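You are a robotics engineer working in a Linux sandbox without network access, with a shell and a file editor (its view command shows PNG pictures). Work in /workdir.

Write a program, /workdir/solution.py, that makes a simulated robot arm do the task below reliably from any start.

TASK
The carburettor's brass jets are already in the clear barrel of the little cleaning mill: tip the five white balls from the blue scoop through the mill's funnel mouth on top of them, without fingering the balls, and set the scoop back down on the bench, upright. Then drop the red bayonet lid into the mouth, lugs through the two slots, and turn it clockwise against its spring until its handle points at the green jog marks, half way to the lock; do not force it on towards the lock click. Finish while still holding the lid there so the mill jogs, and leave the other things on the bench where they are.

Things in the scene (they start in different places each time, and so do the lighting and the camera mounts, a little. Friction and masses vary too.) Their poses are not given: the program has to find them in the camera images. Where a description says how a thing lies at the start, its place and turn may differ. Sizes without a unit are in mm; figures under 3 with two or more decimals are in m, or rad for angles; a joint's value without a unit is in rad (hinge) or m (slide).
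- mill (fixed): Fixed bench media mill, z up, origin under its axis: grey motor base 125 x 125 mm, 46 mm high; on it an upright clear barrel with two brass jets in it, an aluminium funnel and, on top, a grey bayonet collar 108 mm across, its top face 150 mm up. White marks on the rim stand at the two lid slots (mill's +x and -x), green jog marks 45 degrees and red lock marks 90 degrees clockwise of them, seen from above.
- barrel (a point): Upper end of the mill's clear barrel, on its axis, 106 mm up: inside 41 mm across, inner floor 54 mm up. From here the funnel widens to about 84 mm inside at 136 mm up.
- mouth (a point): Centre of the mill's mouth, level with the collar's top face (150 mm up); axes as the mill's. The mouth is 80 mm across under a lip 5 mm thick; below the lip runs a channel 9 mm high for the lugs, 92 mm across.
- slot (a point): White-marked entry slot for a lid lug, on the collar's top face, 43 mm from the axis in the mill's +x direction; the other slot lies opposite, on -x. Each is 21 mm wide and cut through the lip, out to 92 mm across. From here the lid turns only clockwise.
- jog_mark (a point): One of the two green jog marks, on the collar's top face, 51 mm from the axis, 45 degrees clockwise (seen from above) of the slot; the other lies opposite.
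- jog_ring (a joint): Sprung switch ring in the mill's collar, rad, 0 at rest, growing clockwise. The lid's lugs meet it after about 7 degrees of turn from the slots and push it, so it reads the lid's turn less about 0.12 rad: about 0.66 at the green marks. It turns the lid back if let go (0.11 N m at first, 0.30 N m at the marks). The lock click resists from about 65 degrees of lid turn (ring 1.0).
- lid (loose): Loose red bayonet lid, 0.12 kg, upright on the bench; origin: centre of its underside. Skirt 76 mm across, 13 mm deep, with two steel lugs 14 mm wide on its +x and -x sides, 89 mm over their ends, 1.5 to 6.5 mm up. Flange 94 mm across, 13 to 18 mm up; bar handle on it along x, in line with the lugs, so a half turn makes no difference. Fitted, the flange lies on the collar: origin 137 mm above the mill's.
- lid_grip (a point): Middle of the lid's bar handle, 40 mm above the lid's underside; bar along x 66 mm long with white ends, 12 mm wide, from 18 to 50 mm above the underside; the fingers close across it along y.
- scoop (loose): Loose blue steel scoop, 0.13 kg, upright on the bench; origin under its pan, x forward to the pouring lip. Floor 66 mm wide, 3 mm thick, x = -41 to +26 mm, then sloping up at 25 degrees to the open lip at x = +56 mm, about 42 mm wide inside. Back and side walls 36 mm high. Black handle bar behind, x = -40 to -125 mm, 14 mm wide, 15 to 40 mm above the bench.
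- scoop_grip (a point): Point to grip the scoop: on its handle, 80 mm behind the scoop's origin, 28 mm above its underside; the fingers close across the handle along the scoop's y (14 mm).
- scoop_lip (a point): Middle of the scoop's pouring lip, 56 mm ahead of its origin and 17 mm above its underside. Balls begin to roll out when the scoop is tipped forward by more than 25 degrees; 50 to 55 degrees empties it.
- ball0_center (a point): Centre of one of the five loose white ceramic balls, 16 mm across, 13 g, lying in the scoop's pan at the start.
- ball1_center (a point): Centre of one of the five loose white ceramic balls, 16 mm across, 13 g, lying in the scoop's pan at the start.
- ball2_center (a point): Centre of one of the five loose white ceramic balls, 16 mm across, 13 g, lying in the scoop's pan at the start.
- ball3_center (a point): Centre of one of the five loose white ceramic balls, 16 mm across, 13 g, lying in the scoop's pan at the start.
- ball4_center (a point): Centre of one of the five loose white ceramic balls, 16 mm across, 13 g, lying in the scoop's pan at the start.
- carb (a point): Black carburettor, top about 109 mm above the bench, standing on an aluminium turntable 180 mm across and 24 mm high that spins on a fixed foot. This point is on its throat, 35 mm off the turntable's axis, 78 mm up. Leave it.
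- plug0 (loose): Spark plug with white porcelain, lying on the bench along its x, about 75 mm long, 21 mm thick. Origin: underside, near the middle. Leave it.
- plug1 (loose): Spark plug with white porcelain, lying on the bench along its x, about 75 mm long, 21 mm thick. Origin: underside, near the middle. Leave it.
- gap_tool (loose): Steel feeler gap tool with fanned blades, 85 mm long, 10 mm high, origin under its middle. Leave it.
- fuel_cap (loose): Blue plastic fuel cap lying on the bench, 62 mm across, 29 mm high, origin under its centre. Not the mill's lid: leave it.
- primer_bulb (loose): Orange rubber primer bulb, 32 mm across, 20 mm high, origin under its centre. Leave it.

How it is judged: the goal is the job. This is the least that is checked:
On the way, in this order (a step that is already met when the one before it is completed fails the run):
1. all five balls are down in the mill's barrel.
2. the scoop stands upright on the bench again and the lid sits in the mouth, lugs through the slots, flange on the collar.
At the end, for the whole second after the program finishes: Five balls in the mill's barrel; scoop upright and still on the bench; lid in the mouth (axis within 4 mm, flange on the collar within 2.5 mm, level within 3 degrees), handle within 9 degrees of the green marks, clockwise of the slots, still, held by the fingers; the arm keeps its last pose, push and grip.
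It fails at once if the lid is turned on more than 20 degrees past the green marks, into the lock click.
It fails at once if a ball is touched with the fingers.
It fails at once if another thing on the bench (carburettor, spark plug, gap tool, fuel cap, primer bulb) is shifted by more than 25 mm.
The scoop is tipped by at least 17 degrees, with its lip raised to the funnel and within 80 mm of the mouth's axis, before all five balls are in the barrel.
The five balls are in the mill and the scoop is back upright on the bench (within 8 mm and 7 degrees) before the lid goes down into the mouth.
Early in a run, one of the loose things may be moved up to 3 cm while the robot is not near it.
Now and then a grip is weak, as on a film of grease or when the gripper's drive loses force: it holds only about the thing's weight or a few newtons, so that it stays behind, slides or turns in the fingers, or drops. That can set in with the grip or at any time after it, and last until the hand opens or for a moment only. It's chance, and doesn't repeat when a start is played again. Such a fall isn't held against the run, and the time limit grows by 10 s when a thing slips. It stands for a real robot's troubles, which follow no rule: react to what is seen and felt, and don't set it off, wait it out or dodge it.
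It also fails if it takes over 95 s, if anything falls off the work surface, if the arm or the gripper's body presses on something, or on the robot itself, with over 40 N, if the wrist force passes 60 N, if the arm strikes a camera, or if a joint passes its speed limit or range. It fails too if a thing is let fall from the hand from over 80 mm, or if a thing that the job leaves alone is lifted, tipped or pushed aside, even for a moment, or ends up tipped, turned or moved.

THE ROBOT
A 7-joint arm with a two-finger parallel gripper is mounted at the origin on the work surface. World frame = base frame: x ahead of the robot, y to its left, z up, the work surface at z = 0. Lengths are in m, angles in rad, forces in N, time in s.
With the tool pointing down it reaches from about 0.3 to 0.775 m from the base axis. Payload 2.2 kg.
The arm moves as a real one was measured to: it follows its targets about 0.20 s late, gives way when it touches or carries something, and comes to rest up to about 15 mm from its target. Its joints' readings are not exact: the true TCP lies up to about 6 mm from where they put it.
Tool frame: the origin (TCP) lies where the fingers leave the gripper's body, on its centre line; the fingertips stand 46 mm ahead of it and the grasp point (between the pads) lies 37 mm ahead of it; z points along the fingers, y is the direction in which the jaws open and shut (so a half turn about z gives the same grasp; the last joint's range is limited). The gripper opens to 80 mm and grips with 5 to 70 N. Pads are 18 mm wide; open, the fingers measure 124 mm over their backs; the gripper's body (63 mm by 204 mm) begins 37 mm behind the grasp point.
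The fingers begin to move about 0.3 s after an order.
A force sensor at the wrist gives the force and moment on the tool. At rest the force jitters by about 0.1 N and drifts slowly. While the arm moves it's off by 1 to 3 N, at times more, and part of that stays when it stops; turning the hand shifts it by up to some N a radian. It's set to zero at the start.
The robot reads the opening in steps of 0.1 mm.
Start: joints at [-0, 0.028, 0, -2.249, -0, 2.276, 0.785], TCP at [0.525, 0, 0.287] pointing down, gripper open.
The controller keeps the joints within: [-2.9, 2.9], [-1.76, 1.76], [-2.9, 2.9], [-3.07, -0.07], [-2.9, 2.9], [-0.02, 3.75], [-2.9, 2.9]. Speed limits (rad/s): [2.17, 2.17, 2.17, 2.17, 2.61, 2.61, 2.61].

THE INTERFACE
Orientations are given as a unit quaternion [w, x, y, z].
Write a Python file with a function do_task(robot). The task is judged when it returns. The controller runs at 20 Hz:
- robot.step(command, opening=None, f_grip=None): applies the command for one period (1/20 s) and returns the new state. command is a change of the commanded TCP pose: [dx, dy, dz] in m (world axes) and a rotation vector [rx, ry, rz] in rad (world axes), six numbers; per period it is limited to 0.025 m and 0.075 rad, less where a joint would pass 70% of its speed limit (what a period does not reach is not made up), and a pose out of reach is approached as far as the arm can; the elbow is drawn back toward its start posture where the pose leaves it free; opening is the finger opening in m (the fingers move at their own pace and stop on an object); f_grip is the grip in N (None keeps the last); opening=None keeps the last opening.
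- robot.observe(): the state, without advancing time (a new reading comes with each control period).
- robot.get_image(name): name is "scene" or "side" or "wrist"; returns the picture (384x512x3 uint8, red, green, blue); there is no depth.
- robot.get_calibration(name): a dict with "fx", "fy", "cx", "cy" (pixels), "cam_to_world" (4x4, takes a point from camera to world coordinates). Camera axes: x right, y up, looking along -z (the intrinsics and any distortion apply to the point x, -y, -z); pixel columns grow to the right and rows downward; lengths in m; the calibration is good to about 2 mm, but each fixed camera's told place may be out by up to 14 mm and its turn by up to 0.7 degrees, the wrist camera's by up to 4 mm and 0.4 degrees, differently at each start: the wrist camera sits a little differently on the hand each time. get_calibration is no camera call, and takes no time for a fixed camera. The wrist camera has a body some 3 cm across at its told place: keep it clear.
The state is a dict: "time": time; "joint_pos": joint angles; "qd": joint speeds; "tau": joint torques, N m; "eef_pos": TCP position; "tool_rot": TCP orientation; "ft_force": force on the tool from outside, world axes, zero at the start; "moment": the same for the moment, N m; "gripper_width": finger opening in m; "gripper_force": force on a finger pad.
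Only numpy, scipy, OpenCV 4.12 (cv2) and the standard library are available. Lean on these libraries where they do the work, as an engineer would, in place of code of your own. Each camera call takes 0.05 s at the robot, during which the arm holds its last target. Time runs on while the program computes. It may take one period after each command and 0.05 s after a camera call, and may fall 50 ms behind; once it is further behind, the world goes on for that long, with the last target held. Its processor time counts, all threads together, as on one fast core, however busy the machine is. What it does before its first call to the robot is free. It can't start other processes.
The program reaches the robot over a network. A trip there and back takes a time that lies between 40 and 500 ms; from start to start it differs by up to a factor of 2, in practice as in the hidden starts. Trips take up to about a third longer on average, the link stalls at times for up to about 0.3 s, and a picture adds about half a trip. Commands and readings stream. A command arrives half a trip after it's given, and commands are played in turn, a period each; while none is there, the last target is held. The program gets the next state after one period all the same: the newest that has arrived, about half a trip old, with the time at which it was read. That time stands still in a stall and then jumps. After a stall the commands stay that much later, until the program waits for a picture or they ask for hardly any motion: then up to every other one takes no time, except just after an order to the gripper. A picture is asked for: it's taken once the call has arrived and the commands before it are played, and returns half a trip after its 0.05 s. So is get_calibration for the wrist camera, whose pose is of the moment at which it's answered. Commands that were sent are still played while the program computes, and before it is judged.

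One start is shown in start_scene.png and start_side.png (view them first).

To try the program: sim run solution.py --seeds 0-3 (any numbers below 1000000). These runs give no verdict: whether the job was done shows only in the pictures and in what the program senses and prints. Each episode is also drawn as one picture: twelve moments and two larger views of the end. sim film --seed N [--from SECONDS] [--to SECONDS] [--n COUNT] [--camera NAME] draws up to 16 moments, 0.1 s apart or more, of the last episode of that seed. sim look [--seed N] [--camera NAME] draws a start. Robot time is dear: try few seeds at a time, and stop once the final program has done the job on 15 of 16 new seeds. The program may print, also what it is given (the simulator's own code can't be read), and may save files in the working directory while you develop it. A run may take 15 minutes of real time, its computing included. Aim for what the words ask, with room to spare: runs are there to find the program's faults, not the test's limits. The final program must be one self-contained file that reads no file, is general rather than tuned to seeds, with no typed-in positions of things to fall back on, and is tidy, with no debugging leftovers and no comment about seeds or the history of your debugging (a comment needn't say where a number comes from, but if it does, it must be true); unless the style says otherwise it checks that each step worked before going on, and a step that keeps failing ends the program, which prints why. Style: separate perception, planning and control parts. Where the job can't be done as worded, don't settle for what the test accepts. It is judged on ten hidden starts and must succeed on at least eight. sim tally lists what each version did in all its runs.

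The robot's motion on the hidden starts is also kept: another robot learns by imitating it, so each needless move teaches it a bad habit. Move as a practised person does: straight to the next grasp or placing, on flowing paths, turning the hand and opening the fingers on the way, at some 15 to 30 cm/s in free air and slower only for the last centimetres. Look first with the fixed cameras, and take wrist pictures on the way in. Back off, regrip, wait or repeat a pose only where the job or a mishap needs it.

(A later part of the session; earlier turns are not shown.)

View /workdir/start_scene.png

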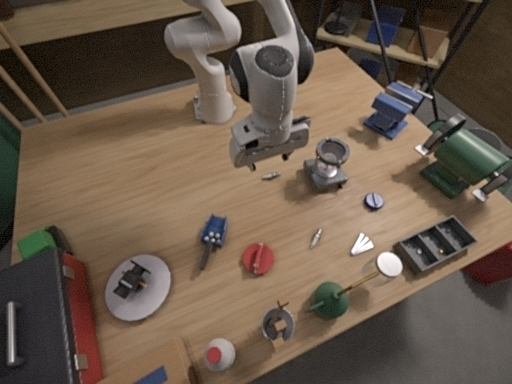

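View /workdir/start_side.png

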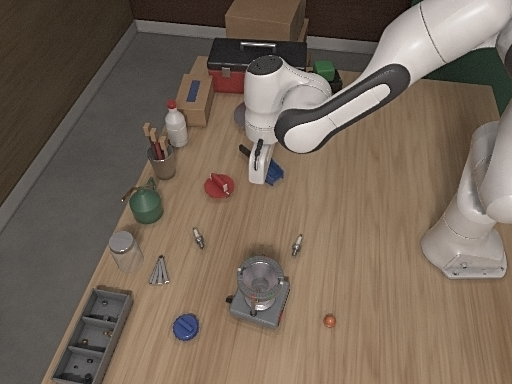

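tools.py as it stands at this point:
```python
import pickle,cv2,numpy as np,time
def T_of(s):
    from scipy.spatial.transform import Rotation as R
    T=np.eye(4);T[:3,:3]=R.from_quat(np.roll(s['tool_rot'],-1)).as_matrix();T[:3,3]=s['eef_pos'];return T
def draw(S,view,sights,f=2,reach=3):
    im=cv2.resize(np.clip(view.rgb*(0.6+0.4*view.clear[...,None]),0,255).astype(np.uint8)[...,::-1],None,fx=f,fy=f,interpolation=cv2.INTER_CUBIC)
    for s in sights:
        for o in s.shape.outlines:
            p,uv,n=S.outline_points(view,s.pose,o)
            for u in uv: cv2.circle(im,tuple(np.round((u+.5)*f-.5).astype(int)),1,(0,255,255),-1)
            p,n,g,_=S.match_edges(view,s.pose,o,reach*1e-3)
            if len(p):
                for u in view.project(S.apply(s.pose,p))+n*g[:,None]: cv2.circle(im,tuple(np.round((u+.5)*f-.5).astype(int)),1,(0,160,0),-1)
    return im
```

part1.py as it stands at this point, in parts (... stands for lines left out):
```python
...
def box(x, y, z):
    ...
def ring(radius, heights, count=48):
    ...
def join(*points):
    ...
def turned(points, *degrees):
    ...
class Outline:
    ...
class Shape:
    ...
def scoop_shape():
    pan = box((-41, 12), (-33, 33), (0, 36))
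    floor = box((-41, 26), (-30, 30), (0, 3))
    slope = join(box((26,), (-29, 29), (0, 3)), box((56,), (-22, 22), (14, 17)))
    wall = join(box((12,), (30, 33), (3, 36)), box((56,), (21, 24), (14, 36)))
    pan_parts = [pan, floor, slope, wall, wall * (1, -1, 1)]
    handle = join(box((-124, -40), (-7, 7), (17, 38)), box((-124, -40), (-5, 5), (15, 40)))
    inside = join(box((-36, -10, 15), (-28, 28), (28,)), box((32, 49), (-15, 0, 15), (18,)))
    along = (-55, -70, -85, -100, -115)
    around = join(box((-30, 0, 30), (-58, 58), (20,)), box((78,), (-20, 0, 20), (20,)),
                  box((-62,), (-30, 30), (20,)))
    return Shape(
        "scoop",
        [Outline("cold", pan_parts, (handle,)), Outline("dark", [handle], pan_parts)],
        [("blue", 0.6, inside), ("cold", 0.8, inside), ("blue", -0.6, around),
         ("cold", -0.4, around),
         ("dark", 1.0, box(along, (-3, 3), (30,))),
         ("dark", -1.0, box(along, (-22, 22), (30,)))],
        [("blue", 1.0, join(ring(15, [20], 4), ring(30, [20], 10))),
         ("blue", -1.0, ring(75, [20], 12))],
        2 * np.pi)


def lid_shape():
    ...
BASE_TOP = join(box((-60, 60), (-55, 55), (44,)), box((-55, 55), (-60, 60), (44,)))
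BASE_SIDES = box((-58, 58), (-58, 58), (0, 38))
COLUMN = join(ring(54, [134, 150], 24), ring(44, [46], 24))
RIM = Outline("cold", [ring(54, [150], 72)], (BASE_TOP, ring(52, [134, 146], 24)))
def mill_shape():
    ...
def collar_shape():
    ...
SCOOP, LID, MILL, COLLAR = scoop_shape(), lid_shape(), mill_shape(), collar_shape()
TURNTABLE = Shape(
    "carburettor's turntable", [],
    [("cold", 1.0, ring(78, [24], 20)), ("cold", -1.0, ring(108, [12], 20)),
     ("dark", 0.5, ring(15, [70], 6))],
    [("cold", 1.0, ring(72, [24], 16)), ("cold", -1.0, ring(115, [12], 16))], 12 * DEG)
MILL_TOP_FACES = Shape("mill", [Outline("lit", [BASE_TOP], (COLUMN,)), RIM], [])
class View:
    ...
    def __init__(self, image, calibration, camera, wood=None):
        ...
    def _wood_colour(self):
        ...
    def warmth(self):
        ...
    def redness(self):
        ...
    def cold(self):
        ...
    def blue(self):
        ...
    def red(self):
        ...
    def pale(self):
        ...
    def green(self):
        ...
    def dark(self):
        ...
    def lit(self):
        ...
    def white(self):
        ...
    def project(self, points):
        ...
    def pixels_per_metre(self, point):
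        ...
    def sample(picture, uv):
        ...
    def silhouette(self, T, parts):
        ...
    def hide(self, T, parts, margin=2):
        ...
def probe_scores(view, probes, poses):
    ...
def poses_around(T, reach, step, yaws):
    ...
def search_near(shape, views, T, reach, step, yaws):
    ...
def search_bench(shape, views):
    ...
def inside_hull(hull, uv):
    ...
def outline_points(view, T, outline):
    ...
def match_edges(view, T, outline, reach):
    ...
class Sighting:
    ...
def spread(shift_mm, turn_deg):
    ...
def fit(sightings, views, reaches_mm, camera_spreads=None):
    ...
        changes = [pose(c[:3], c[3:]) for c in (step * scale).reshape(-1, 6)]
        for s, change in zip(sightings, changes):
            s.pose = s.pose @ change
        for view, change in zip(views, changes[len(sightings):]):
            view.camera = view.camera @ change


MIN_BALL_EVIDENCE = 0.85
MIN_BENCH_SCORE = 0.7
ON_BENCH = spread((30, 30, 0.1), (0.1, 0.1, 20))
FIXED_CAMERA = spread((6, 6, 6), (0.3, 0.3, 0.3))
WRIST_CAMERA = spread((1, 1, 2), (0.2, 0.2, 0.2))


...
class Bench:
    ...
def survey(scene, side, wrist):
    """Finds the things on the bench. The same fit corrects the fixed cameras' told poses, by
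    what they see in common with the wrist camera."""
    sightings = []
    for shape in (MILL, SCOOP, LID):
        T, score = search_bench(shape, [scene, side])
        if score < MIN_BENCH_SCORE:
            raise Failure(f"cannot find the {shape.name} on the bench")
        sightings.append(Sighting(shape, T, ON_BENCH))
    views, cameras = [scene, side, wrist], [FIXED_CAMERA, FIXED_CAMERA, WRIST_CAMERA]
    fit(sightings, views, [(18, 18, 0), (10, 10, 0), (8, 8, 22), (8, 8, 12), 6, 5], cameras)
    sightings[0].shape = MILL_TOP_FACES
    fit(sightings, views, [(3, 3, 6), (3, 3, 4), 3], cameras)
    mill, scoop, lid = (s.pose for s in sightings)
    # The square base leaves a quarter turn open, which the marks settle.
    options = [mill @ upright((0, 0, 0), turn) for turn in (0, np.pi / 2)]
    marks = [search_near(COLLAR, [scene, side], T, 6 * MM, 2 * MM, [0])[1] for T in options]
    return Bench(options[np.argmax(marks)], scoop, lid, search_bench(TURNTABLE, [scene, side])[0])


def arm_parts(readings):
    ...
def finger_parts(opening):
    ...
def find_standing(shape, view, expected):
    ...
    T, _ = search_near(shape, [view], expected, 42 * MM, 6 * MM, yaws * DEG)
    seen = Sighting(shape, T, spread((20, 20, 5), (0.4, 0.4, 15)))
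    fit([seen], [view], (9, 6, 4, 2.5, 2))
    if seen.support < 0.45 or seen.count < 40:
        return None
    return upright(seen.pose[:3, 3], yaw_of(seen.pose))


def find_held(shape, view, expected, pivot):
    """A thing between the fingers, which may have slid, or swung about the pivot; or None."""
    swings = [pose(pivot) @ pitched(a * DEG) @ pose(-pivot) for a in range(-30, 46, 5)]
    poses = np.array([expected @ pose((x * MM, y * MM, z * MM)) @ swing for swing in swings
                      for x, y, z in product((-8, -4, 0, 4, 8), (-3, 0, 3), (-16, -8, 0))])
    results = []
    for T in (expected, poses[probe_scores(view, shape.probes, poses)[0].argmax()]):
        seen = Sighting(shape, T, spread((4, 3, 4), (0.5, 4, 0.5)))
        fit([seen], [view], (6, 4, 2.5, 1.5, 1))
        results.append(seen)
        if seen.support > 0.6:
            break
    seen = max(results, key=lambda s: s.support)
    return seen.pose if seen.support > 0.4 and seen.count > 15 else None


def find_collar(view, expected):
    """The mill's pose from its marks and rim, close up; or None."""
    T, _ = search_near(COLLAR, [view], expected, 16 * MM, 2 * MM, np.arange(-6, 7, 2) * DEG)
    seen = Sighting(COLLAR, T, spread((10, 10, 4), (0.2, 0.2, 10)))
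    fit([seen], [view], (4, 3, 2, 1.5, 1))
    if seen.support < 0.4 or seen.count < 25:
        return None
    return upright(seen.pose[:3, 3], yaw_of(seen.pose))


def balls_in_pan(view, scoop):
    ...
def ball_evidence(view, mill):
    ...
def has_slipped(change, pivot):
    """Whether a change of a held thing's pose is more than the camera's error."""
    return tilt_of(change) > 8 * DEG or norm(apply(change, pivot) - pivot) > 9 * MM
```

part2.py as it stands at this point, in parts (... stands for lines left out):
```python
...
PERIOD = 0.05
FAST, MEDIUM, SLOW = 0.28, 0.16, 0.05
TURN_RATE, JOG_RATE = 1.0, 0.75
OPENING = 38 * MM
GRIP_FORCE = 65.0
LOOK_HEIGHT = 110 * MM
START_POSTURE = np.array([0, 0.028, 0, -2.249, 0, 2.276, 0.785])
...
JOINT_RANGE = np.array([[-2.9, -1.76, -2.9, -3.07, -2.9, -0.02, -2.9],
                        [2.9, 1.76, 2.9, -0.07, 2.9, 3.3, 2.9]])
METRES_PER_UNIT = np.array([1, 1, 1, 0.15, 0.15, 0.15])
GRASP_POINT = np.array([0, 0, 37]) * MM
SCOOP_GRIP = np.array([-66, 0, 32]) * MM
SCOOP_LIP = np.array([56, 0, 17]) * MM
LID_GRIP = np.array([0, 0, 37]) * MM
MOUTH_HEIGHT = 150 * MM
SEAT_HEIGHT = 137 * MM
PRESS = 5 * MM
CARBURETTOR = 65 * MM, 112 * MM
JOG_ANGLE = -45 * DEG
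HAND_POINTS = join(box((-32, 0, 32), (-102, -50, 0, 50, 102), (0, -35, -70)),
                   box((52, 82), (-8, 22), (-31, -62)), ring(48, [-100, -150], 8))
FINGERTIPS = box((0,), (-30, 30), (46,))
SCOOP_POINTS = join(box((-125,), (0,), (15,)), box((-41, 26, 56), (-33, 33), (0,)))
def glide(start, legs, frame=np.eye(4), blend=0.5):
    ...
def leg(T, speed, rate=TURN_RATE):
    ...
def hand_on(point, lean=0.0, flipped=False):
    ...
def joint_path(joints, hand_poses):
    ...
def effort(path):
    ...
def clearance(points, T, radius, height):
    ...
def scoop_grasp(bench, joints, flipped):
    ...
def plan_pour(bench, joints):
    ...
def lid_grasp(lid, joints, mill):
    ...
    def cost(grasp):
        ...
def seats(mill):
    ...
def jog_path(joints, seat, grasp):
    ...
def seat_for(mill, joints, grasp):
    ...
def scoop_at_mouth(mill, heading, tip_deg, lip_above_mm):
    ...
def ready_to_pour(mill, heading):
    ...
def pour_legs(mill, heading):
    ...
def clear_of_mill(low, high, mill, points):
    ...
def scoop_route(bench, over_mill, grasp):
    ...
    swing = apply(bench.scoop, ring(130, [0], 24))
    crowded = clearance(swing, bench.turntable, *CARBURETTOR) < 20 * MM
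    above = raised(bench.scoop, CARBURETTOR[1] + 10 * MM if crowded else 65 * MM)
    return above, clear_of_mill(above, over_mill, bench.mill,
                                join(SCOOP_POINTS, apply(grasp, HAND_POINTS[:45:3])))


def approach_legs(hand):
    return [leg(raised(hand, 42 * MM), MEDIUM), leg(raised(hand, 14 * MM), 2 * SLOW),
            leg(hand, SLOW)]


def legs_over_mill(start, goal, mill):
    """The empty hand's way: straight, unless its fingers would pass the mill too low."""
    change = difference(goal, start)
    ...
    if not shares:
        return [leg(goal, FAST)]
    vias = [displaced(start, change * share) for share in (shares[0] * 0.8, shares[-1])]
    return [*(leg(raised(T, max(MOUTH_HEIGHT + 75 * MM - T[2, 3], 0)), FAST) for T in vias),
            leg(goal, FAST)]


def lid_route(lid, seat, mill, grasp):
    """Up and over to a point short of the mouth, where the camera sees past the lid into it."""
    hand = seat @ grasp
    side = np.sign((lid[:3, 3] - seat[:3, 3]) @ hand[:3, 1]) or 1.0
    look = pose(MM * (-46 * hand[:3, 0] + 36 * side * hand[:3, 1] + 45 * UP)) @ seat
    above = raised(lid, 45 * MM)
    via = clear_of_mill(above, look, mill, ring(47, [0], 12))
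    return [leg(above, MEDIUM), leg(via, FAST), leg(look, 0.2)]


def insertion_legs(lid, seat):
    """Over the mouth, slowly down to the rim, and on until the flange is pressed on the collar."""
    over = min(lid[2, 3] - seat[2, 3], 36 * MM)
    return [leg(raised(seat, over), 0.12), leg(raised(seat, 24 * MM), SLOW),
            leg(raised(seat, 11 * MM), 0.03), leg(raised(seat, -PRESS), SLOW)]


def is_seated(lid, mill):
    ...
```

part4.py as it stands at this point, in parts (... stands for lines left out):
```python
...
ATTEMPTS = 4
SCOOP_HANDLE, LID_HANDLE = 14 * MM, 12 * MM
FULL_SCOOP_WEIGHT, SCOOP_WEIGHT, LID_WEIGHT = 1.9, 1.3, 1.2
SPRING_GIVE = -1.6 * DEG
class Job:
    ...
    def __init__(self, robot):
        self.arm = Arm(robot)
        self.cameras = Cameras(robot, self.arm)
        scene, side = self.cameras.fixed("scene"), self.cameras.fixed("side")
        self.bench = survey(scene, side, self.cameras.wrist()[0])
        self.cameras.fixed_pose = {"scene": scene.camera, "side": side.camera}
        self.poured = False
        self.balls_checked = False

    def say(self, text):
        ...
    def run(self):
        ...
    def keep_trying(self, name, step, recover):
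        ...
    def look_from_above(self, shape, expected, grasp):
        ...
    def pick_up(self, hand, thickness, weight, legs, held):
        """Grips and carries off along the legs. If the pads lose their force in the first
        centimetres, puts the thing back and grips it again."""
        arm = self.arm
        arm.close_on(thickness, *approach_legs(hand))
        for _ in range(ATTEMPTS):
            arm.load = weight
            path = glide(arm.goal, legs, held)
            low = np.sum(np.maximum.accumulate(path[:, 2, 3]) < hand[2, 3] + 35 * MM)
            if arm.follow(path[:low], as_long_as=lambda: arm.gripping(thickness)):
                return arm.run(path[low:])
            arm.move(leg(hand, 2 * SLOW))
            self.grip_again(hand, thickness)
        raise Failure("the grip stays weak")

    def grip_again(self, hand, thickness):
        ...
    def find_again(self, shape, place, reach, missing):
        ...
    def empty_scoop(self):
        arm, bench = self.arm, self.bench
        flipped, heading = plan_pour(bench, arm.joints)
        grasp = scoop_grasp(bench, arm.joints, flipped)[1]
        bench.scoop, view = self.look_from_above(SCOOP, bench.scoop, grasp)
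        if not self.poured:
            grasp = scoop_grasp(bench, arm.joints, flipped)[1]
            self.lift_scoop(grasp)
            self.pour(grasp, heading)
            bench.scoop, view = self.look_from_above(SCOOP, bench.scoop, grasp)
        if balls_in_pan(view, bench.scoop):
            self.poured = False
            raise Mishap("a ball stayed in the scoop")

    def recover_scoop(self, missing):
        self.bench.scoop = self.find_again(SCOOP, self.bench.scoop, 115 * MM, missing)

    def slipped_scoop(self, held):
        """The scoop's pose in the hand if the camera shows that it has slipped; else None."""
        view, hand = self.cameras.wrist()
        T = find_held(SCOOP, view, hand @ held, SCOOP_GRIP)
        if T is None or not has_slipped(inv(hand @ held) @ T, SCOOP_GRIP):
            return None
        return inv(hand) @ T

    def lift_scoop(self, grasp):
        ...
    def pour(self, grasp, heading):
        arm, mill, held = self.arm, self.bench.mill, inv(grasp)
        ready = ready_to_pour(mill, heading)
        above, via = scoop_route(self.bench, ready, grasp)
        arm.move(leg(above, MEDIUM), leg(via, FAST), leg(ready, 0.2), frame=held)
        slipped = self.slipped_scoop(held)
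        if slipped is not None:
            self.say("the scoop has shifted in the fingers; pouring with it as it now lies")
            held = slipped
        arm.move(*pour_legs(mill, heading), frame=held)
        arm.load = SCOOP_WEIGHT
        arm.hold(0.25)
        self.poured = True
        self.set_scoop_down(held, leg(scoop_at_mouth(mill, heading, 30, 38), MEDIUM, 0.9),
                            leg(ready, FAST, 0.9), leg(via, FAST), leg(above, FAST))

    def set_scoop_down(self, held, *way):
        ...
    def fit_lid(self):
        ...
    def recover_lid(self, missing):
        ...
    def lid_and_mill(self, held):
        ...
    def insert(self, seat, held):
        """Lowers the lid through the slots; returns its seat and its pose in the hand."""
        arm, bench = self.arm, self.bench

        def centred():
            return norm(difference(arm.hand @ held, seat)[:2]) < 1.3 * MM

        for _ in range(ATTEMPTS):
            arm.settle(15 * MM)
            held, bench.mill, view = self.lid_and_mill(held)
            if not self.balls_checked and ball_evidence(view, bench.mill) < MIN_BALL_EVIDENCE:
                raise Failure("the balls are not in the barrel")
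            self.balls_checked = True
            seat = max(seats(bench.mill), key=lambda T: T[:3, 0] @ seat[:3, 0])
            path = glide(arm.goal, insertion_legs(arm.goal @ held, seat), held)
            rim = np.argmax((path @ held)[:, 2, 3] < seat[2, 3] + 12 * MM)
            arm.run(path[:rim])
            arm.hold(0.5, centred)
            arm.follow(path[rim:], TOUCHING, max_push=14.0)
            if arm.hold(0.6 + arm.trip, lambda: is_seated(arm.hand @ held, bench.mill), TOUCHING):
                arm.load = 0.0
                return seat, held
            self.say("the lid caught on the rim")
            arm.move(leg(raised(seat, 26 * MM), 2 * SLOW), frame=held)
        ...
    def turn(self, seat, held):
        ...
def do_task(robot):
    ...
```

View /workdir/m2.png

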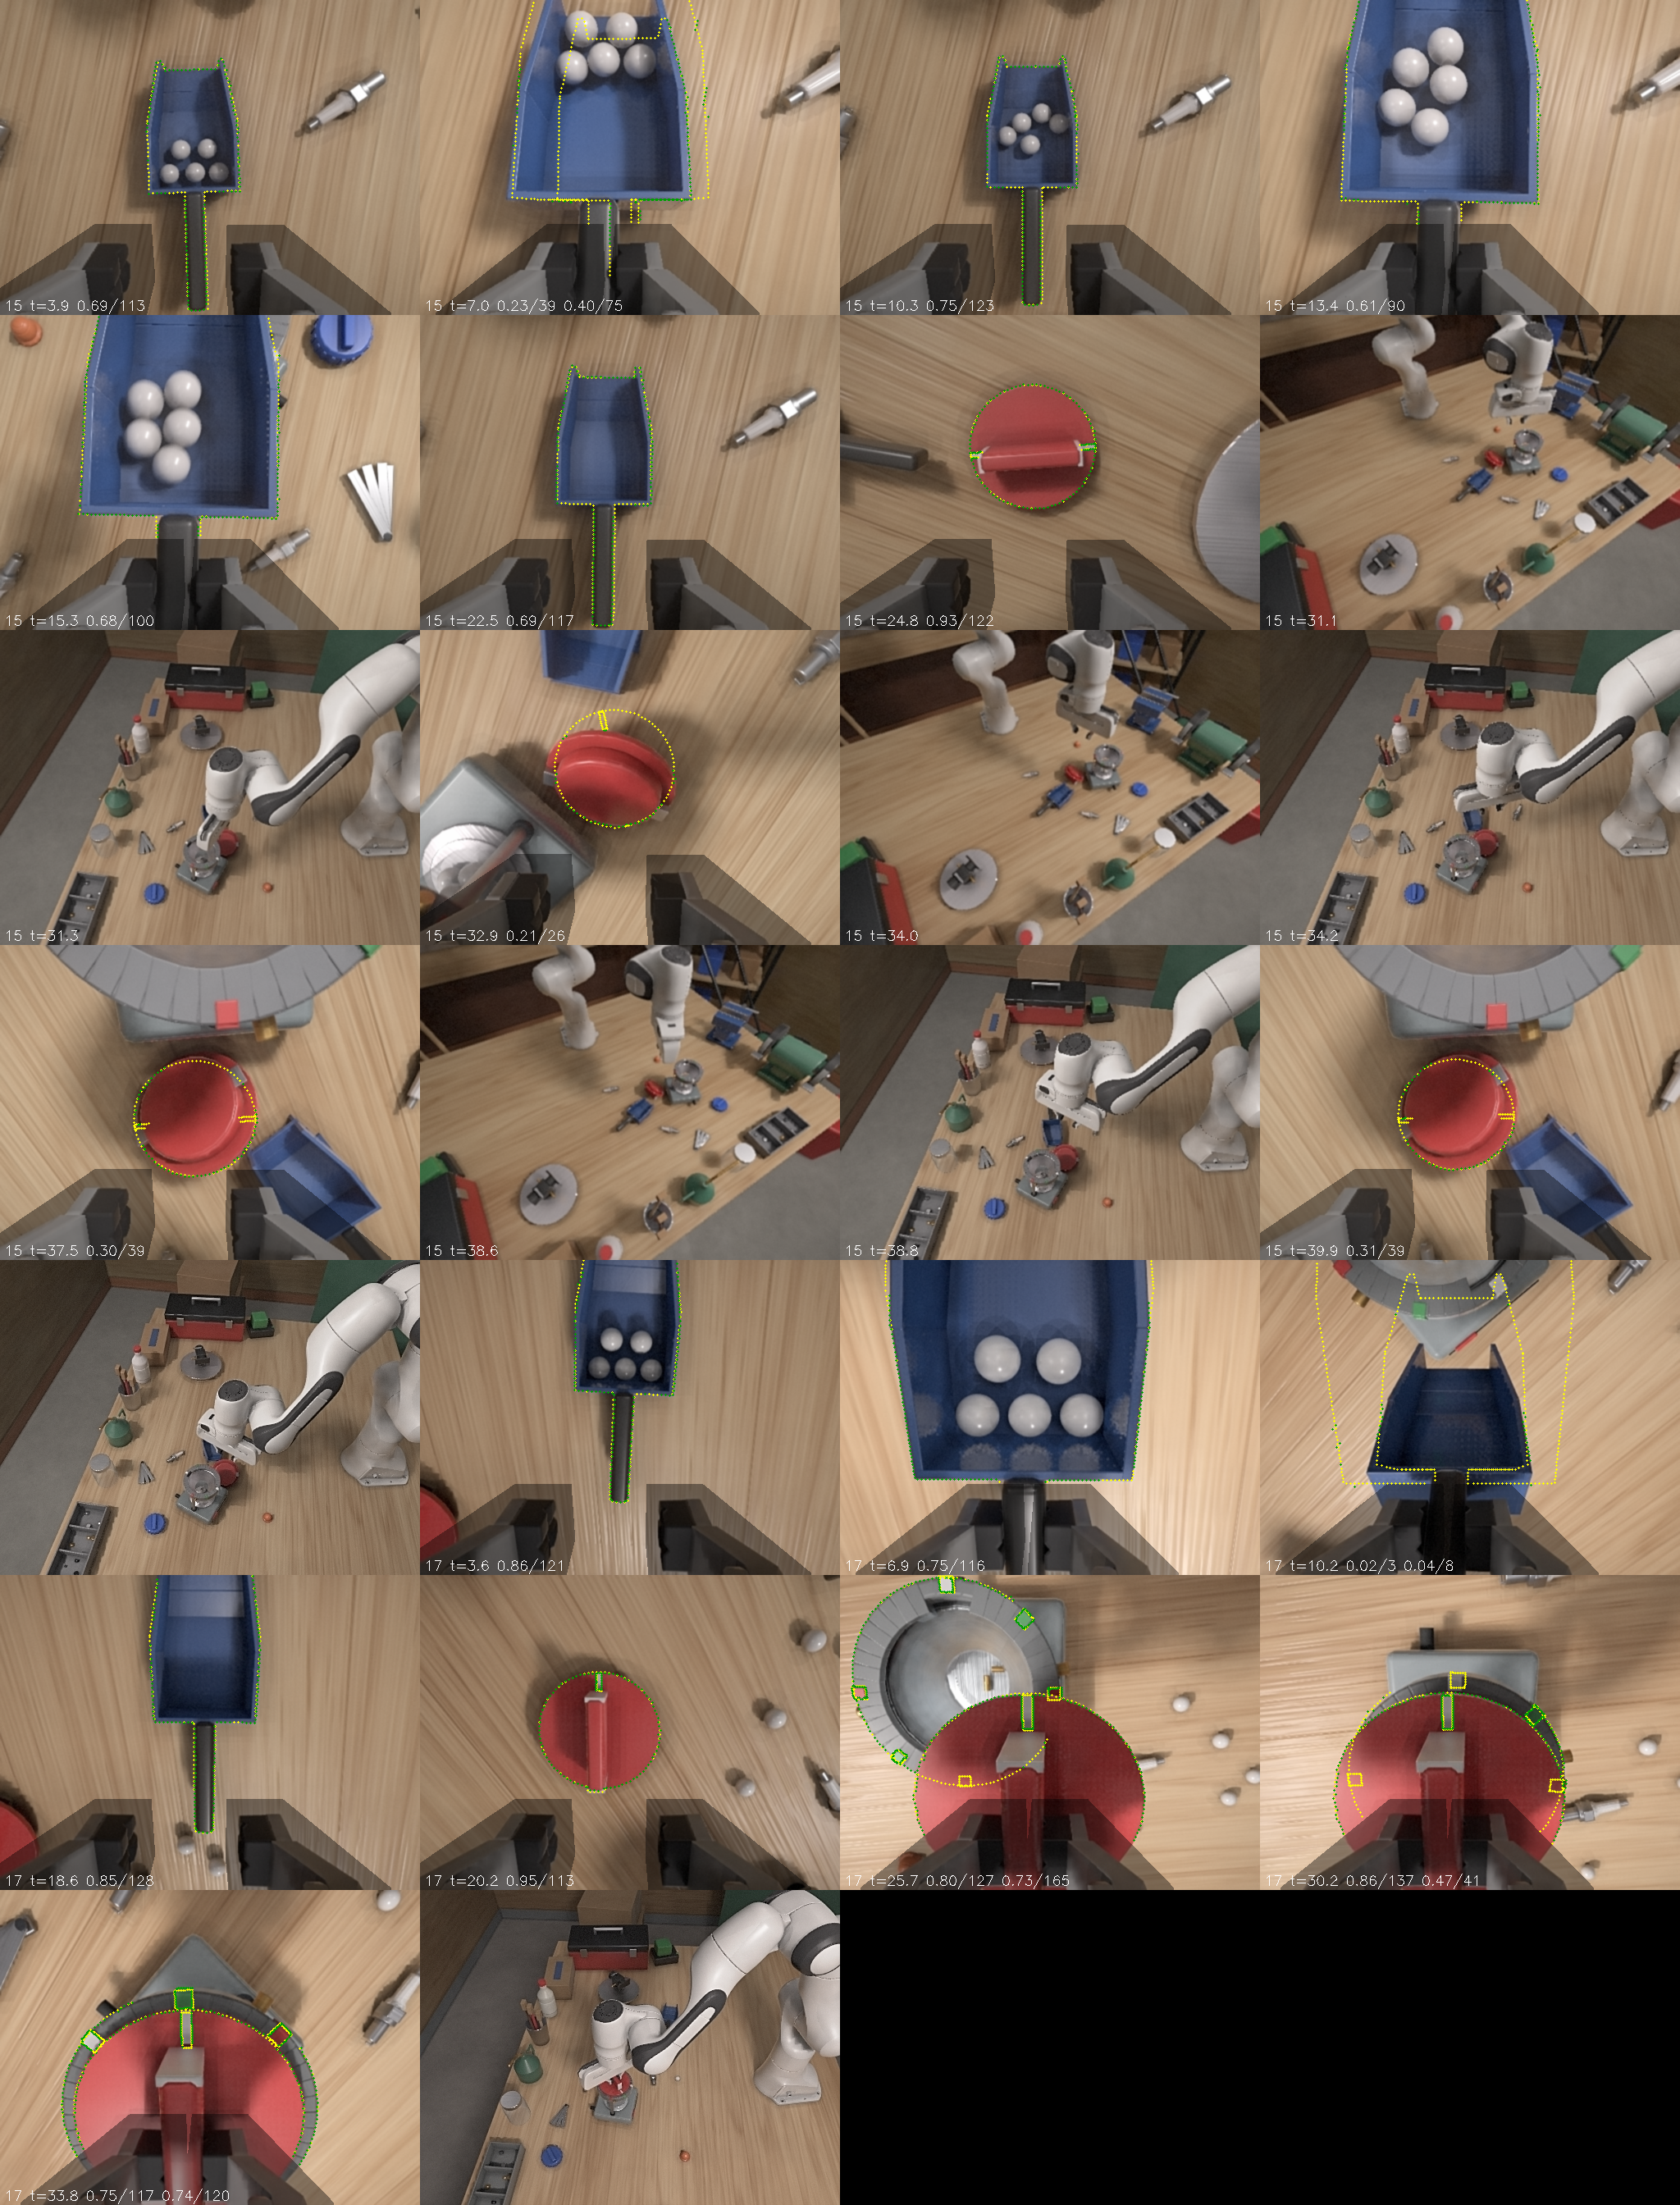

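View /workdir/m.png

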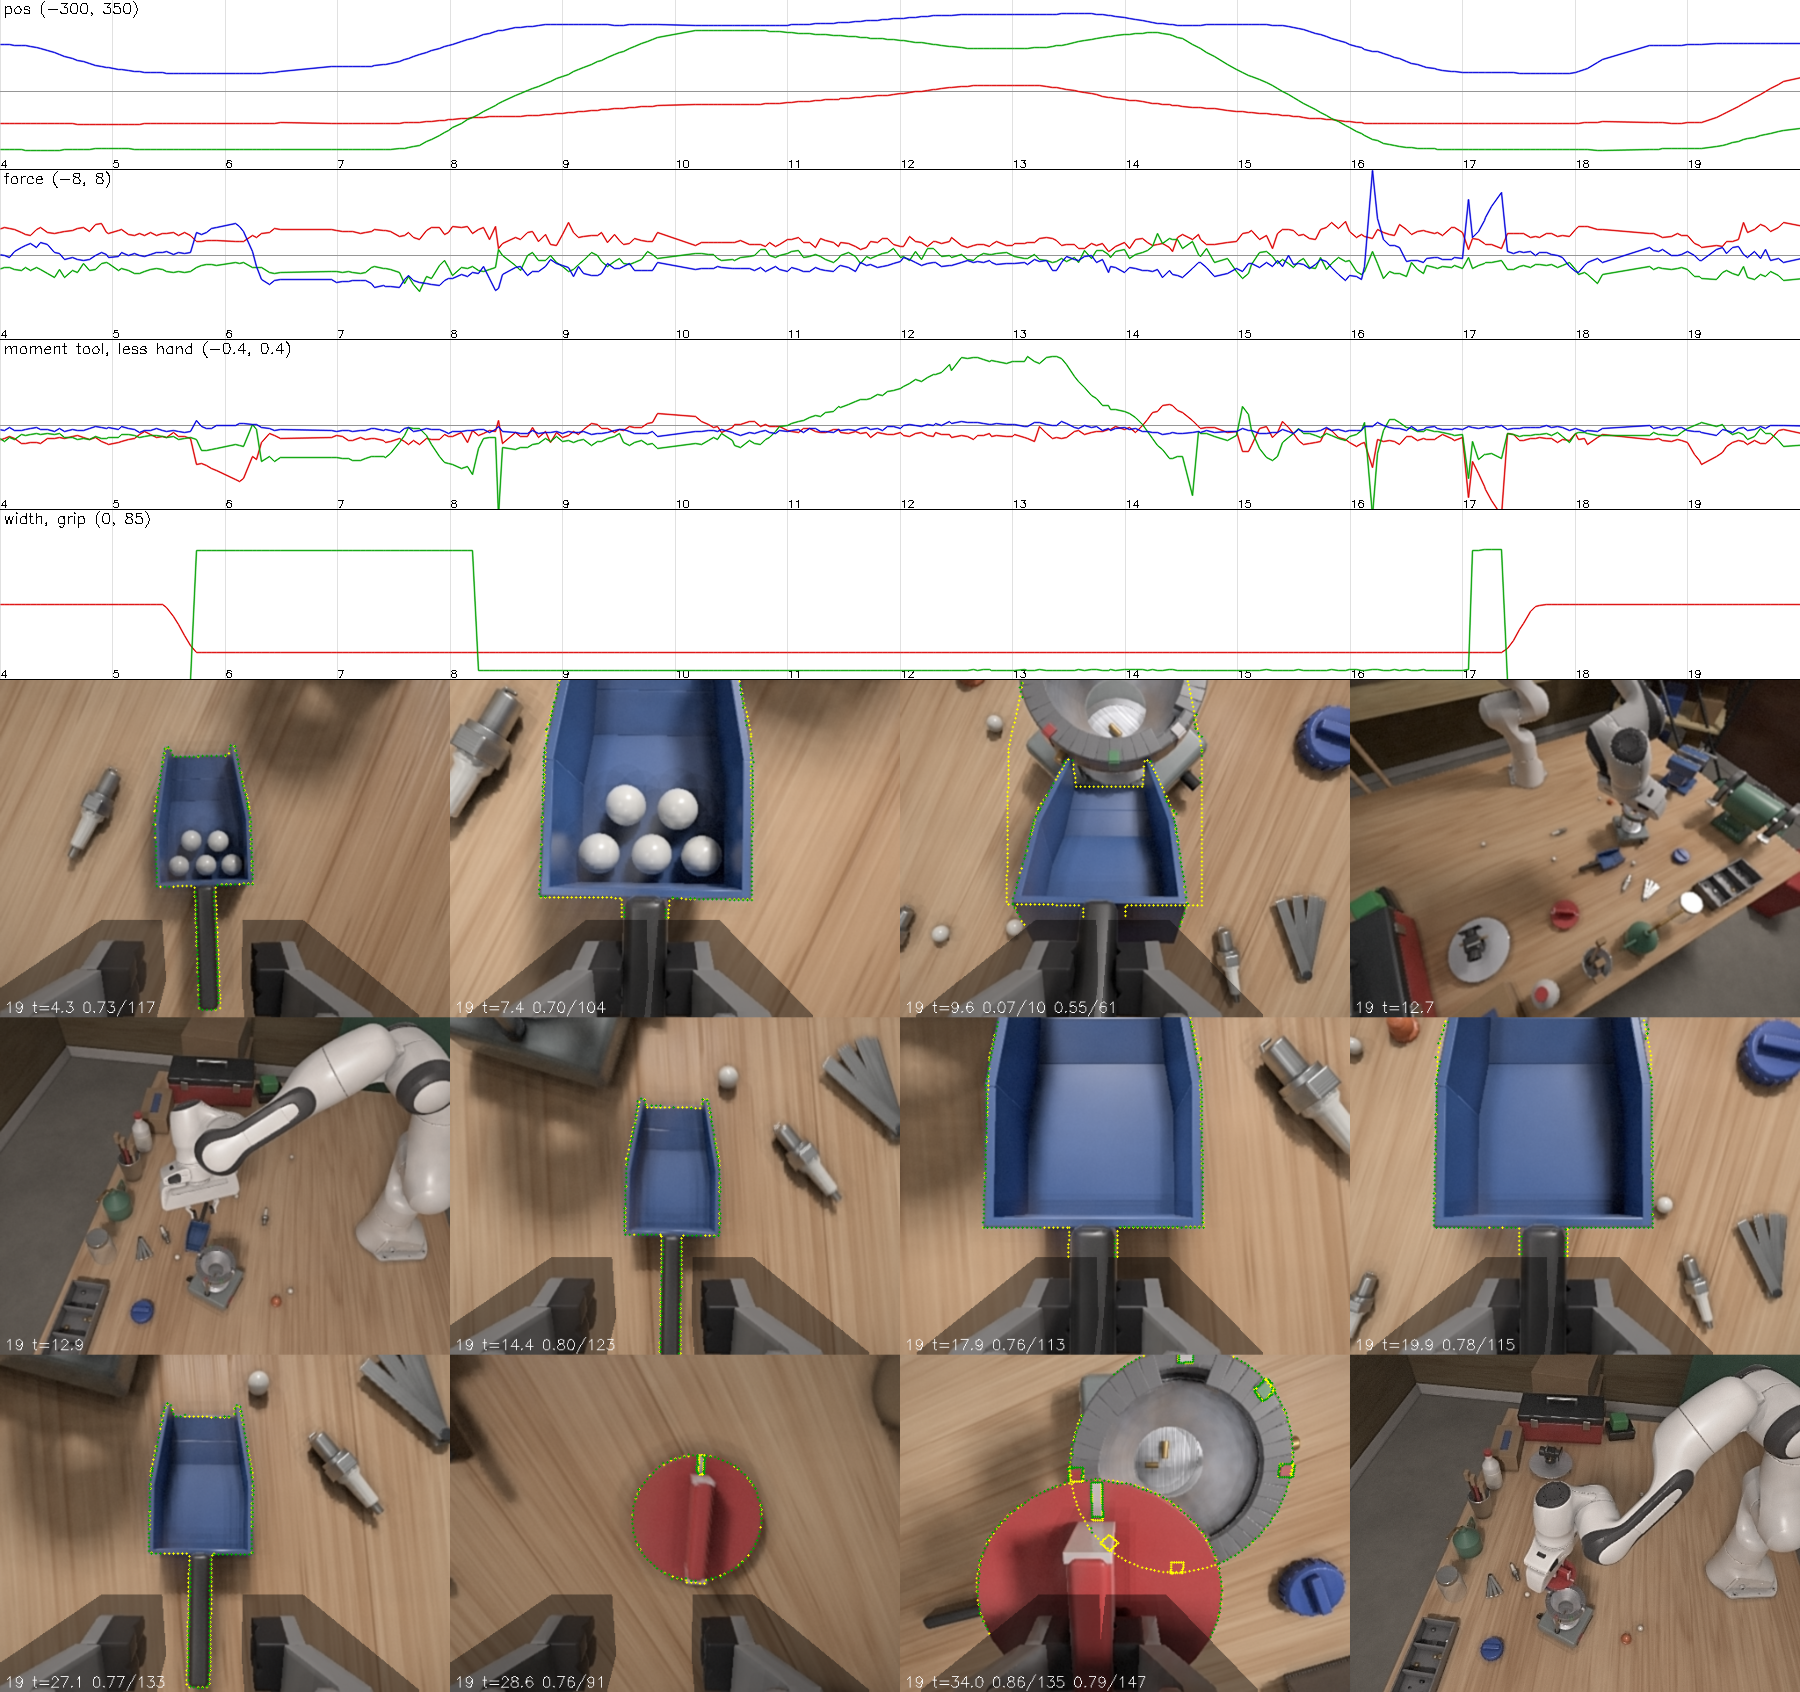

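```bash
cd /workdir; cat > t14.py <<'E'
from tools import *; import S,glob; from S import *
np.set_printoptions(precision=1,suppress=True,linewidth=220)
obs=[]
for k in [1,2,3,4,6,7,8,9,11,12,13,14]:
    L=pickle.load(open(f'data/run{k}.pkl','rb')); seen=set()
    for f in L['views']:
        if f[1][0][0]!='scoop' or len(f[1])>1 or f[0] in seen: continue
        seen.add(f[0]); sh=L['shots'][f[0]]; w=sh[2]['gripper_width']
        if f[0] not in (3,4): continue
        v=View(sh[1],L['cal']['wrist'],f[2][0],L['wood']['wrist']); v.hide(v.camera@inv(L['mount']),finger_parts(w))
        T=f[1][0][2].copy()
        if w<.03: d=inv(f[1][0][1])@T; T=f[1][0][1]@pose(apply(d,SCOOP_GRIP)-SCOOP_GRIP)
        obs.append((v,T,w<.03))
def shape(p):
    hw,back,kink,fw,fx,h,hx,hh,hb,lip=p
    pan = box((back, kink), (-hw, hw), (0, h)); floor = box((back, 26), (-30, 30), (0, 3))
    slope = join(box((26,), (-29, 29), (0, 3)), box((lip,), (-22, 22), (14, 17)))
    wall = join(box((kink,), (hw-3, hw), (3, h)), box((fx,), (fw-3, fw), (14, h)))
    pp = [pan, floor, slope, wall, wall * (1, -1, 1)]
    handle = join(box((hx, -40), (-hh, hh), (hb+2, 38)), box((hx, -40), (-hh+2, hh-2), (hb, 40)))
    return Shape('s',[Outline("cold", pp, (handle,)), Outline("dark", [handle], pp)],[])
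def score(p,free=False):
    sh=shape(p); tot=[];P=[]
    for v,T,held in obs:
        s=Sighting(sh,T,spread((4,3,4),(.3,4 if free and held else .3,.6 if held else 5))); fit([s],[v],(3,2,1.5))
        g=[match_edges(v,s.pose,o,.002) for o in sh.outlines]
        tot.append(sum(np.exp(-x[2]**2/1.5).sum() for x in g)/sum(x[3] for x in g))
        if held: P.append(rotvec_of(inv(T)@s.pose)[1]/DEG)
    return (np.mean(tot),np.array(P)) if free else np.mean(tot)
p=np.array([33,-41,12,24,56,36,-124,7,15,56.]); best=score(p); print(score(p,1))
for st in (2,1,.5,.5):
    for i in range(len(p)):
        for d in (st,-st):
            for _ in range(3):
                q=p.copy();q[i]+=d; s=score(q)
                if s>best+.001: p,best=q,s
                else: break
    print(p,best)
print(score(p,1))
E
OMP_NUM_THREADS=1 python3 t14.py
```

```text
(np.float64(0.6153335424568355), array([ 5. ,  2.2,  0. ,  3.2,  1.9, -1. ,  0.8,  0.6, -1.3,  2. ,  2. ,  0.2]))
[  33.  -41.    6.   24.   56.   38. -122.    7.   11.   56.] 0.6797621381534706
[  33.  -40.    5.   24.   55.   38. -120.    6.   12.   58.] 0.7141629917576161
[  33.   -40.     5.    24.5   55.    37.5 -120.     6.5   12.5   57.5] 0.7577340296171268
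[  33.   -40.     5.    24.5   55.    37.5 -120.     6.5   12.5   57.5] 0.7577340296171268
(np.float64(0.7710224403913681), array([ 3.4,  0.1, -0.4,  0.9,  0.3, -0.4, -0.1, -0.6, -0.1, -0. ,  0.2, -0.2]))
```

```bash
cd /workdir; python3 - <<'E'
s=open('part1.py').read()
a=s.index("    pan = box((-41, 12)"); b=s.index("    inside = join")
s=s[:a]+'''    """Sized to the outline that the cameras see, with its rounded edges."""
    pan = box((-40, 5), (-33, 33), (0, 37))
    floor = box((-40, 26), (-30, 30), (0, 3))
    slope = join(box((26,), (-29, 29), (0, 3)), box((57,), (-22, 22), (14, 17)))
    wall = join(box((5,), (30, 33), (3, 37)), box((55.5,), (21.5, 24.5), (14, 37)))
    pan_parts = [pan, floor, slope, wall, wall * (1, -1, 1)]
    handle = join(box((-121, -40), (-6.5, 6.5), (15, 38)), box((-121, -40), (-4.5, 4.5), (13, 40)))
'''+s[b:]
a=s.index("def find_held"); b=s.index("def find_collar")
s=s[:a]+'''def find_held(shape, view, expected, pivot):
    """A thing between the fingers, which may have swung about the pivot and slid; or None."""
    swings = (0, 10, 20, 32, 45) if shape is SCOOP else (0, 0, 12, -12, 24, -24)
    results = []
    for i, swing in enumerate(swings):
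        T = expected @ pose(pivot - 4 * MM * UP * (i > 0)) @ pitched(swing * DEG) @ pose(-pivot)
        results.append(Sighting(shape, T, spread((4, 3, 4), (0.5, 4, 0.5))))
        fit(results[-1:], [view], (7, 4, 2.5, 1.5, 1))
        if results[-1].support > 0.55:
            break
    seen = max(results, key=lambda s: s.support)
    return seen.pose if seen.support > 0.35 and seen.count > 15 else None


'''+s[b:]
s=s.replace("tilt_of(change) > 8 * DEG or norm(apply(change, pivot) - pivot) > 9 * MM","tilt_of(change) > 5.5 * DEG or norm(apply(change, pivot) - pivot) > 10 * MM")
s=s.replace('''    sightings[0].shape = MILL_TOP_FACES
''','''    mill, scoop, lid = sightings
    mill.shape = MILL_TOP_FACES
    turns = np.arange(-90, 90, 4) * DEG
    lid.pose = lid.pose @ upright((0, 0, 0), turns[np.argmax(sum(
        probe_scores(view, LID.probes, poses_around(lid.pose, 0, MM, turns)[:, 0])[0]
        for view in views))])
''').replace("    mill, scoop, lid = (s.pose for s in sightings)\n","").replace("options = [mill @ upright","options = [mill.pose @ upright").replace('''    return Bench(options[np.argmax(marks)], scoop, lid, search_bench(TURNTABLE, [scene, side])[0])''','''    turntable, _ = search_bench(TURNTABLE, [scene, side])
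    return Bench(options[np.argmax(marks)], scoop.pose, lid.pose, turntable)''')
s=s.replace("MIN_BALL_EVIDENCE = 0.85","MIN_BALL_EVIDENCE = 0.95")
open('part1.py','w').write(s)
s=open('part2.py').read()
a=s.index("def lid_route"); b=s.index("def insertion_legs")
s=s[:a]+'''def viewpoint(seat, grasp, side):
    """The lid's pose short of the mouth, where the camera sees past it into the barrel."""
    hand = seat @ grasp
    return pose(MM * (-46 * hand[:3, 0] + 36 * side * hand[:3, 1] + 45 * UP)) @ seat


def lid_route(lid, seat, mill, grasp):
    """Up and over to the viewpoint on the side from which the lid comes."""
    side = 1 if (lid[:3, 3] - seat[:3, 3]) @ (seat @ grasp)[:3, 1] > 0 else -1
    above, look = raised(lid, 45 * MM), viewpoint(seat, grasp, side)
    via = clear_of_mill(above, look, mill, ring(47, [0], 12))
    return [leg(above, MEDIUM), leg(via, FAST), leg(look, 0.2)]


'''+s[b:]
s=s.replace('''def approach_legs(hand):
    return [leg(raised(hand, 42 * MM), MEDIUM), leg(raised(hand, 14 * MM), 2 * SLOW),
            leg(hand, SLOW)]''','''def approach_legs(start, hand):
    """Down to a grasp. A large turn is made first, as the hand is wide."""
    legs = [leg(raised(hand, 42 * MM), MEDIUM), leg(raised(hand, 14 * MM), 2 * SLOW),
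            leg(hand, SLOW)]
    if norm(difference(hand, start)[3:]) > 20 * DEG:
        legs.insert(0, leg(raised(hand, LOOK_HEIGHT), MEDIUM))
    return legs''')
open('part2.py','w').write(s)
s=open('part4.py').read()
s=s.replace("approach_legs(hand)","approach_legs(arm.goal, hand)")
a=s.index("    def slipped_scoop"); b=s.index("    # The lid")
s=s[:a]+'''    def scoop_shift(self, held):
        """How the scoop has moved in the fingers, in its own axes; None if it can't be made out."""
        view, hand = self.cameras.wrist()
        T = find_held(SCOOP, view, hand @ held, SCOOP_GRIP)
        return None if T is None else inv(hand @ held) @ T

    def lift_scoop(self, grasp):
        """Lifts it just clear, where a slip shows before any ball can roll out."""
        scoop, held = self.bench.scoop, inv(grasp)
        self.pick_up(scoop @ grasp, SCOOP_HANDLE, FULL_SCOOP_WEIGHT,
                     [leg(raised(scoop, 20 * MM), 1.5 * SLOW)], held)
        shift = self.scoop_shift(held)
        if shift is None or has_slipped(shift, SCOOP_GRIP) or not self.arm.gripping(SCOOP_HANDLE):
            self.set_scoop_down(held)
            raise Mishap("the scoop is not held firmly")

    def pour(self, grasp, heading):
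        """Carries the scoop to the mill, tips it, and takes it back."""
        arm, mill, held = self.arm, self.bench.mill, inv(grasp)
        ready = ready_to_pour(mill, heading)
        above, via = scoop_route(self.bench, ready, grasp)
        arm.move(leg(above, MEDIUM), leg(via, FAST), leg(ready, 0.2), frame=held)
        shift = self.scoop_shift(held)
        if shift is None or not has_slipped(shift, SCOOP_GRIP):
            shift = np.eye(4)
        elif tilt_of(shift) < 30 * DEG:
            self.say("the scoop has shifted in the fingers; pouring with it as it now lies")
        else:
            self.set_scoop_down(held, leg(via, MEDIUM), leg(raised(above, 50 * MM), FAST))
            raise Failure("the scoop swung down in the fingers and spilt the balls")
        arm.move(*pour_legs(mill, heading), frame=held @ shift)
        arm.load = SCOOP_WEIGHT
        arm.hold(0.25)
        self.poured = True
        untipping = scoop_at_mouth(mill, heading, 30, 38) @ inv(shift)
        self.set_scoop_down(held, leg(untipping, MEDIUM, 0.9), leg(ready @ inv(shift), FAST, 0.9),
                            leg(via, FAST), leg(above, FAST))

    def set_scoop_down(self, held, *way):
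        """Back to where it stood, stopping early if the bench pushes back."""
        arm, scoop = self.arm, self.bench.scoop
        legs = [*way, leg(raised(scoop, 15 * MM), MEDIUM), leg(raised(scoop, -2 * MM), SLOW)]
        path = glide(arm.goal, legs, held)
        low = np.argmax((path @ held)[:, 2, 3] < scoop[2, 3] + 30 * MM)
        arm.run(path[:low])
        arm.follow(path[low:], max_push=12.0)
        arm.release()

'''+s[b:]
s=s.replace('''        if not self.poured:
            grasp =''','''        if not self.poured:
            if self.carried and not balls_in_pan(view, bench.scoop):
                raise Failure("the balls were spilt, and the fingers may not pick them up")
            grasp =''').replace("        self.poured = False\n        self.balls_checked = False","        self.carried = self.poured = self.balls_checked = False").replace("        arm.move(leg(above, MEDIUM), leg(via, FAST), leg(ready, 0.2), frame=held)","        self.carried = True\n        arm.move(leg(above, MEDIUM), leg(via, FAST), leg(ready, 0.2), frame=held)")
s=s.replace('''        for _ in range(ATTEMPTS):
            arm.settle(15''','''        for attempt in range(ATTEMPTS):
            arm.settle(15''').replace('''            arm.move(leg(raised(seat, 26 * MM), 2 * SLOW), frame=held)''','''            arm.move(leg(raised(seat, 32 * MM), 2 * SLOW),
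                     leg(viewpoint(seat, inv(held), (-1) ** attempt), MEDIUM), frame=held)''')
open('part4.py','w').write(s)
E
python3 - <<'E'
s=open('/workdir/part4.py').read()
# a scoop that falls while pouring may already have delivered its balls: leave the verdict to the barrel check
s=s.replace('''        if not self.poured:
            if self.carried and not balls_in_pan(view, bench.scoop):
                raise Failure("the balls were spilt, and the fingers may not pick them up")
''','''        if not self.carried or balls_in_pan(view, bench.scoop):
''').replace('''        if balls_in_pan(view, bench.scoop):
            self.poured = False
            raise Mishap("a ball stayed in the scoop")
''','''            if balls_in_pan(view, bench.scoop):
                raise Mishap("a ball stayed in the scoop")
        elif not self.tipped:
            raise Failure("the balls were spilt, and the fingers may not pick them up")
''').replace("self.carried = self.poured =","self.carried = self.tipped =").replace("        self.poured = True\n","").replace("        arm.move(*pour_legs(mill","        self.tipped = True\n        arm.move(*pour_legs(mill")
open('/workdir/part4.py','w').write(s)
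E
cat part[0-4].py > S.py; cat > t15.py <<'E'
from tools import *; import S,glob; from S import *
np.set_printoptions(precision=1,suppress=True,linewidth=220)
for k in [1,2,3,4,6,7,8,9,11,12,13,14,15,16,17,19]:
    L=pickle.load(open(f'data/run{k}.pkl','rb')); seen=set(); o=[]; zs=[]; ly=None
    for f in L['views']:
        if len(f[1])>1 or f[0] in seen or f[1][0][0] not in('scoop','lid'): continue
        seen.add(f[0]); sh=L['shots'][f[0]]; w=sh[2]['gripper_width']; S_=SCOOP if f[1][0][0]=='scoop' else LID
        v=View(sh[1],L['cal']['wrist'],f[2][0],L['wood']['wrist']); v.hide(v.camera@inv(L['mount']),finger_parts(w))
        if w<.03:
            if S_ is LID: continue
            T=find_held(SCOOP,v,f[1][0][1],SCOOP_GRIP); d=None if T is None else inv(f[1][0][1])@T
            o.append(None if d is None else np.r_[(apply(d,SCOOP_GRIP)-SCOOP_GRIP)*1e3,rotvec_of(d)[1]/DEG])
        else:
            T=find_standing(S_,v,f[1][0][2]); zs.append(S_.name[0]+('-' if T is None else '%.1f'%(T[2,3]*1e3)))
            if S_ is LID and ly is None: ly=yaw_of(T)
    V=[View(L['shots'][i][1],L['cal'][n],L['cal'][n]['cam_to_world']) for i,n in enumerate(['scene','side','wrist'])]; q=L['shots'][2][2]['joint_pos']; H=kinematics(q)[0]; V[2].camera=H@L['mount']; V[2].hide(H,finger_parts(.08)); [v.hide(np.eye(4),arm_parts(q),3) for v in V[:2]]
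    b=survey(*V); C=[f for f in L['views'] if f[1][0][0]==COLLAR.name]
    print(k,*zs,'|',*o,'| lidyaw %.0f'%(wrap(yaw_of(b.lid)-ly,np.pi)/DEG),(b.mill[:2,3]-C[0][1][0][2][:2,3])*1e3 if C else '')
E
python3 t15.py
```

```text
1 s0.0 s2.4 l-0.4 | [-0.3  2.3  0.3  3.4] [-0.3  2.4  0.3  3.5] | lidyaw -0 [ 4.3 -1.7]
2 s-4.4 s1.3 l-0.1 | [-1.5 -0.9  0.   0.1] [-1.5 -0.7  0.4  0.5] | lidyaw -2 [ 2.8 -1.4]
3 s-0.1 s5.1 l0.5 | [-4.1  1.1  1.  -0.3] [-3.8  1.2  0.4 -0. ] | lidyaw 1 [1.2 3.3]
4 s-2.4 s0.1 l-3.9 | [ 0.5 -0.3 -1.1  1. ] [ 0.5 -0.3 -1.2  0.9] | lidyaw 0 [1.4 0.1]
6 s0.6 s5.7 l2.4 | [ 2.9 -1.5  2.   0.5] [ 3.  -1.5  1.4 -0.3] | lidyaw 1 [-1.2  3.9]
7 s-0.5 s4.4 l0.5 | [ 1.2 -1.2 -1.2 -0.6] [ 1.1 -0.8 -1.3 -0.2] | lidyaw -1 [ 0.5 -0.9]
8 s-7.7 s4.2 l0.6 | [ 0.8  1.3  8.2 -0.3] [ 0.8  1.3  8.3 -0.2] | lidyaw -1 [ 1.  -2.5]
9 s-1.4 s4.1 l0.0 l0.7 l0.2 | [-2.7 -1.9  3.6 -0.5] [-2.7 -2.   3.5 -0.7] | lidyaw -1 [-0.  -2.9]
11 s-2.0 s4.1 l-2.9 | [-3.5  1.9  0.5 -0.1] [-3.4  1.7  0.2 -0.2] | lidyaw -1 [-4.1 -5.8]
12 s2.2 s6.6 l2.2 | [-1.3 -0.2  0.3  0. ] [-1.3  0.   0.4  0.2] | lidyaw -2 [ 4.3 -2.2]
13 s0.1 s7.2 l1.4 | [ 2.8 -1.9  1.1  0.2] [ 2.9 -1.9  0.9 -0. ] | lidyaw -1 [ 2.5 -7.3]
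14 s-0.3 s7.2 l0.4 | [ 2.2 -1.2  1.9 -0.1] [ 2.2 -1.3  1.9 -0.1] | lidyaw -1 [-1.4 -5.2]
15 s2.0 s1.5 s4.9 l2.0 l- l- l- | [ 5.3  2.8  0.3 15.2] [-0.5  2.9  0.7 -0. ] [-0.4  3.2  1.4  0.4] | lidyaw 14 
16 s-0.9 s1.6 s8.0 l2.0 l0.2 | [ 0.4 -0.4  3.7  3.9] [-0.3  0.5  2.3  3.8] | lidyaw 0 [ 3.  -3.1]
17 s1.8 s5.7 l1.1 | [-1.4  0.3  1.8 -0.1] None | lidyaw 1 [ 0.8 -5.2]
19 s-1.1 s-3.2 s-0.4 l-0.0 | [-1.2  1.6  1.5  0.2] [-2.7  1.6 -1.9 37.4] [1.6 1.6 4.5 0.2] [ 1.5  1.7  4.3 -0. ] | lidyaw 2 [3.2 0.1]
```

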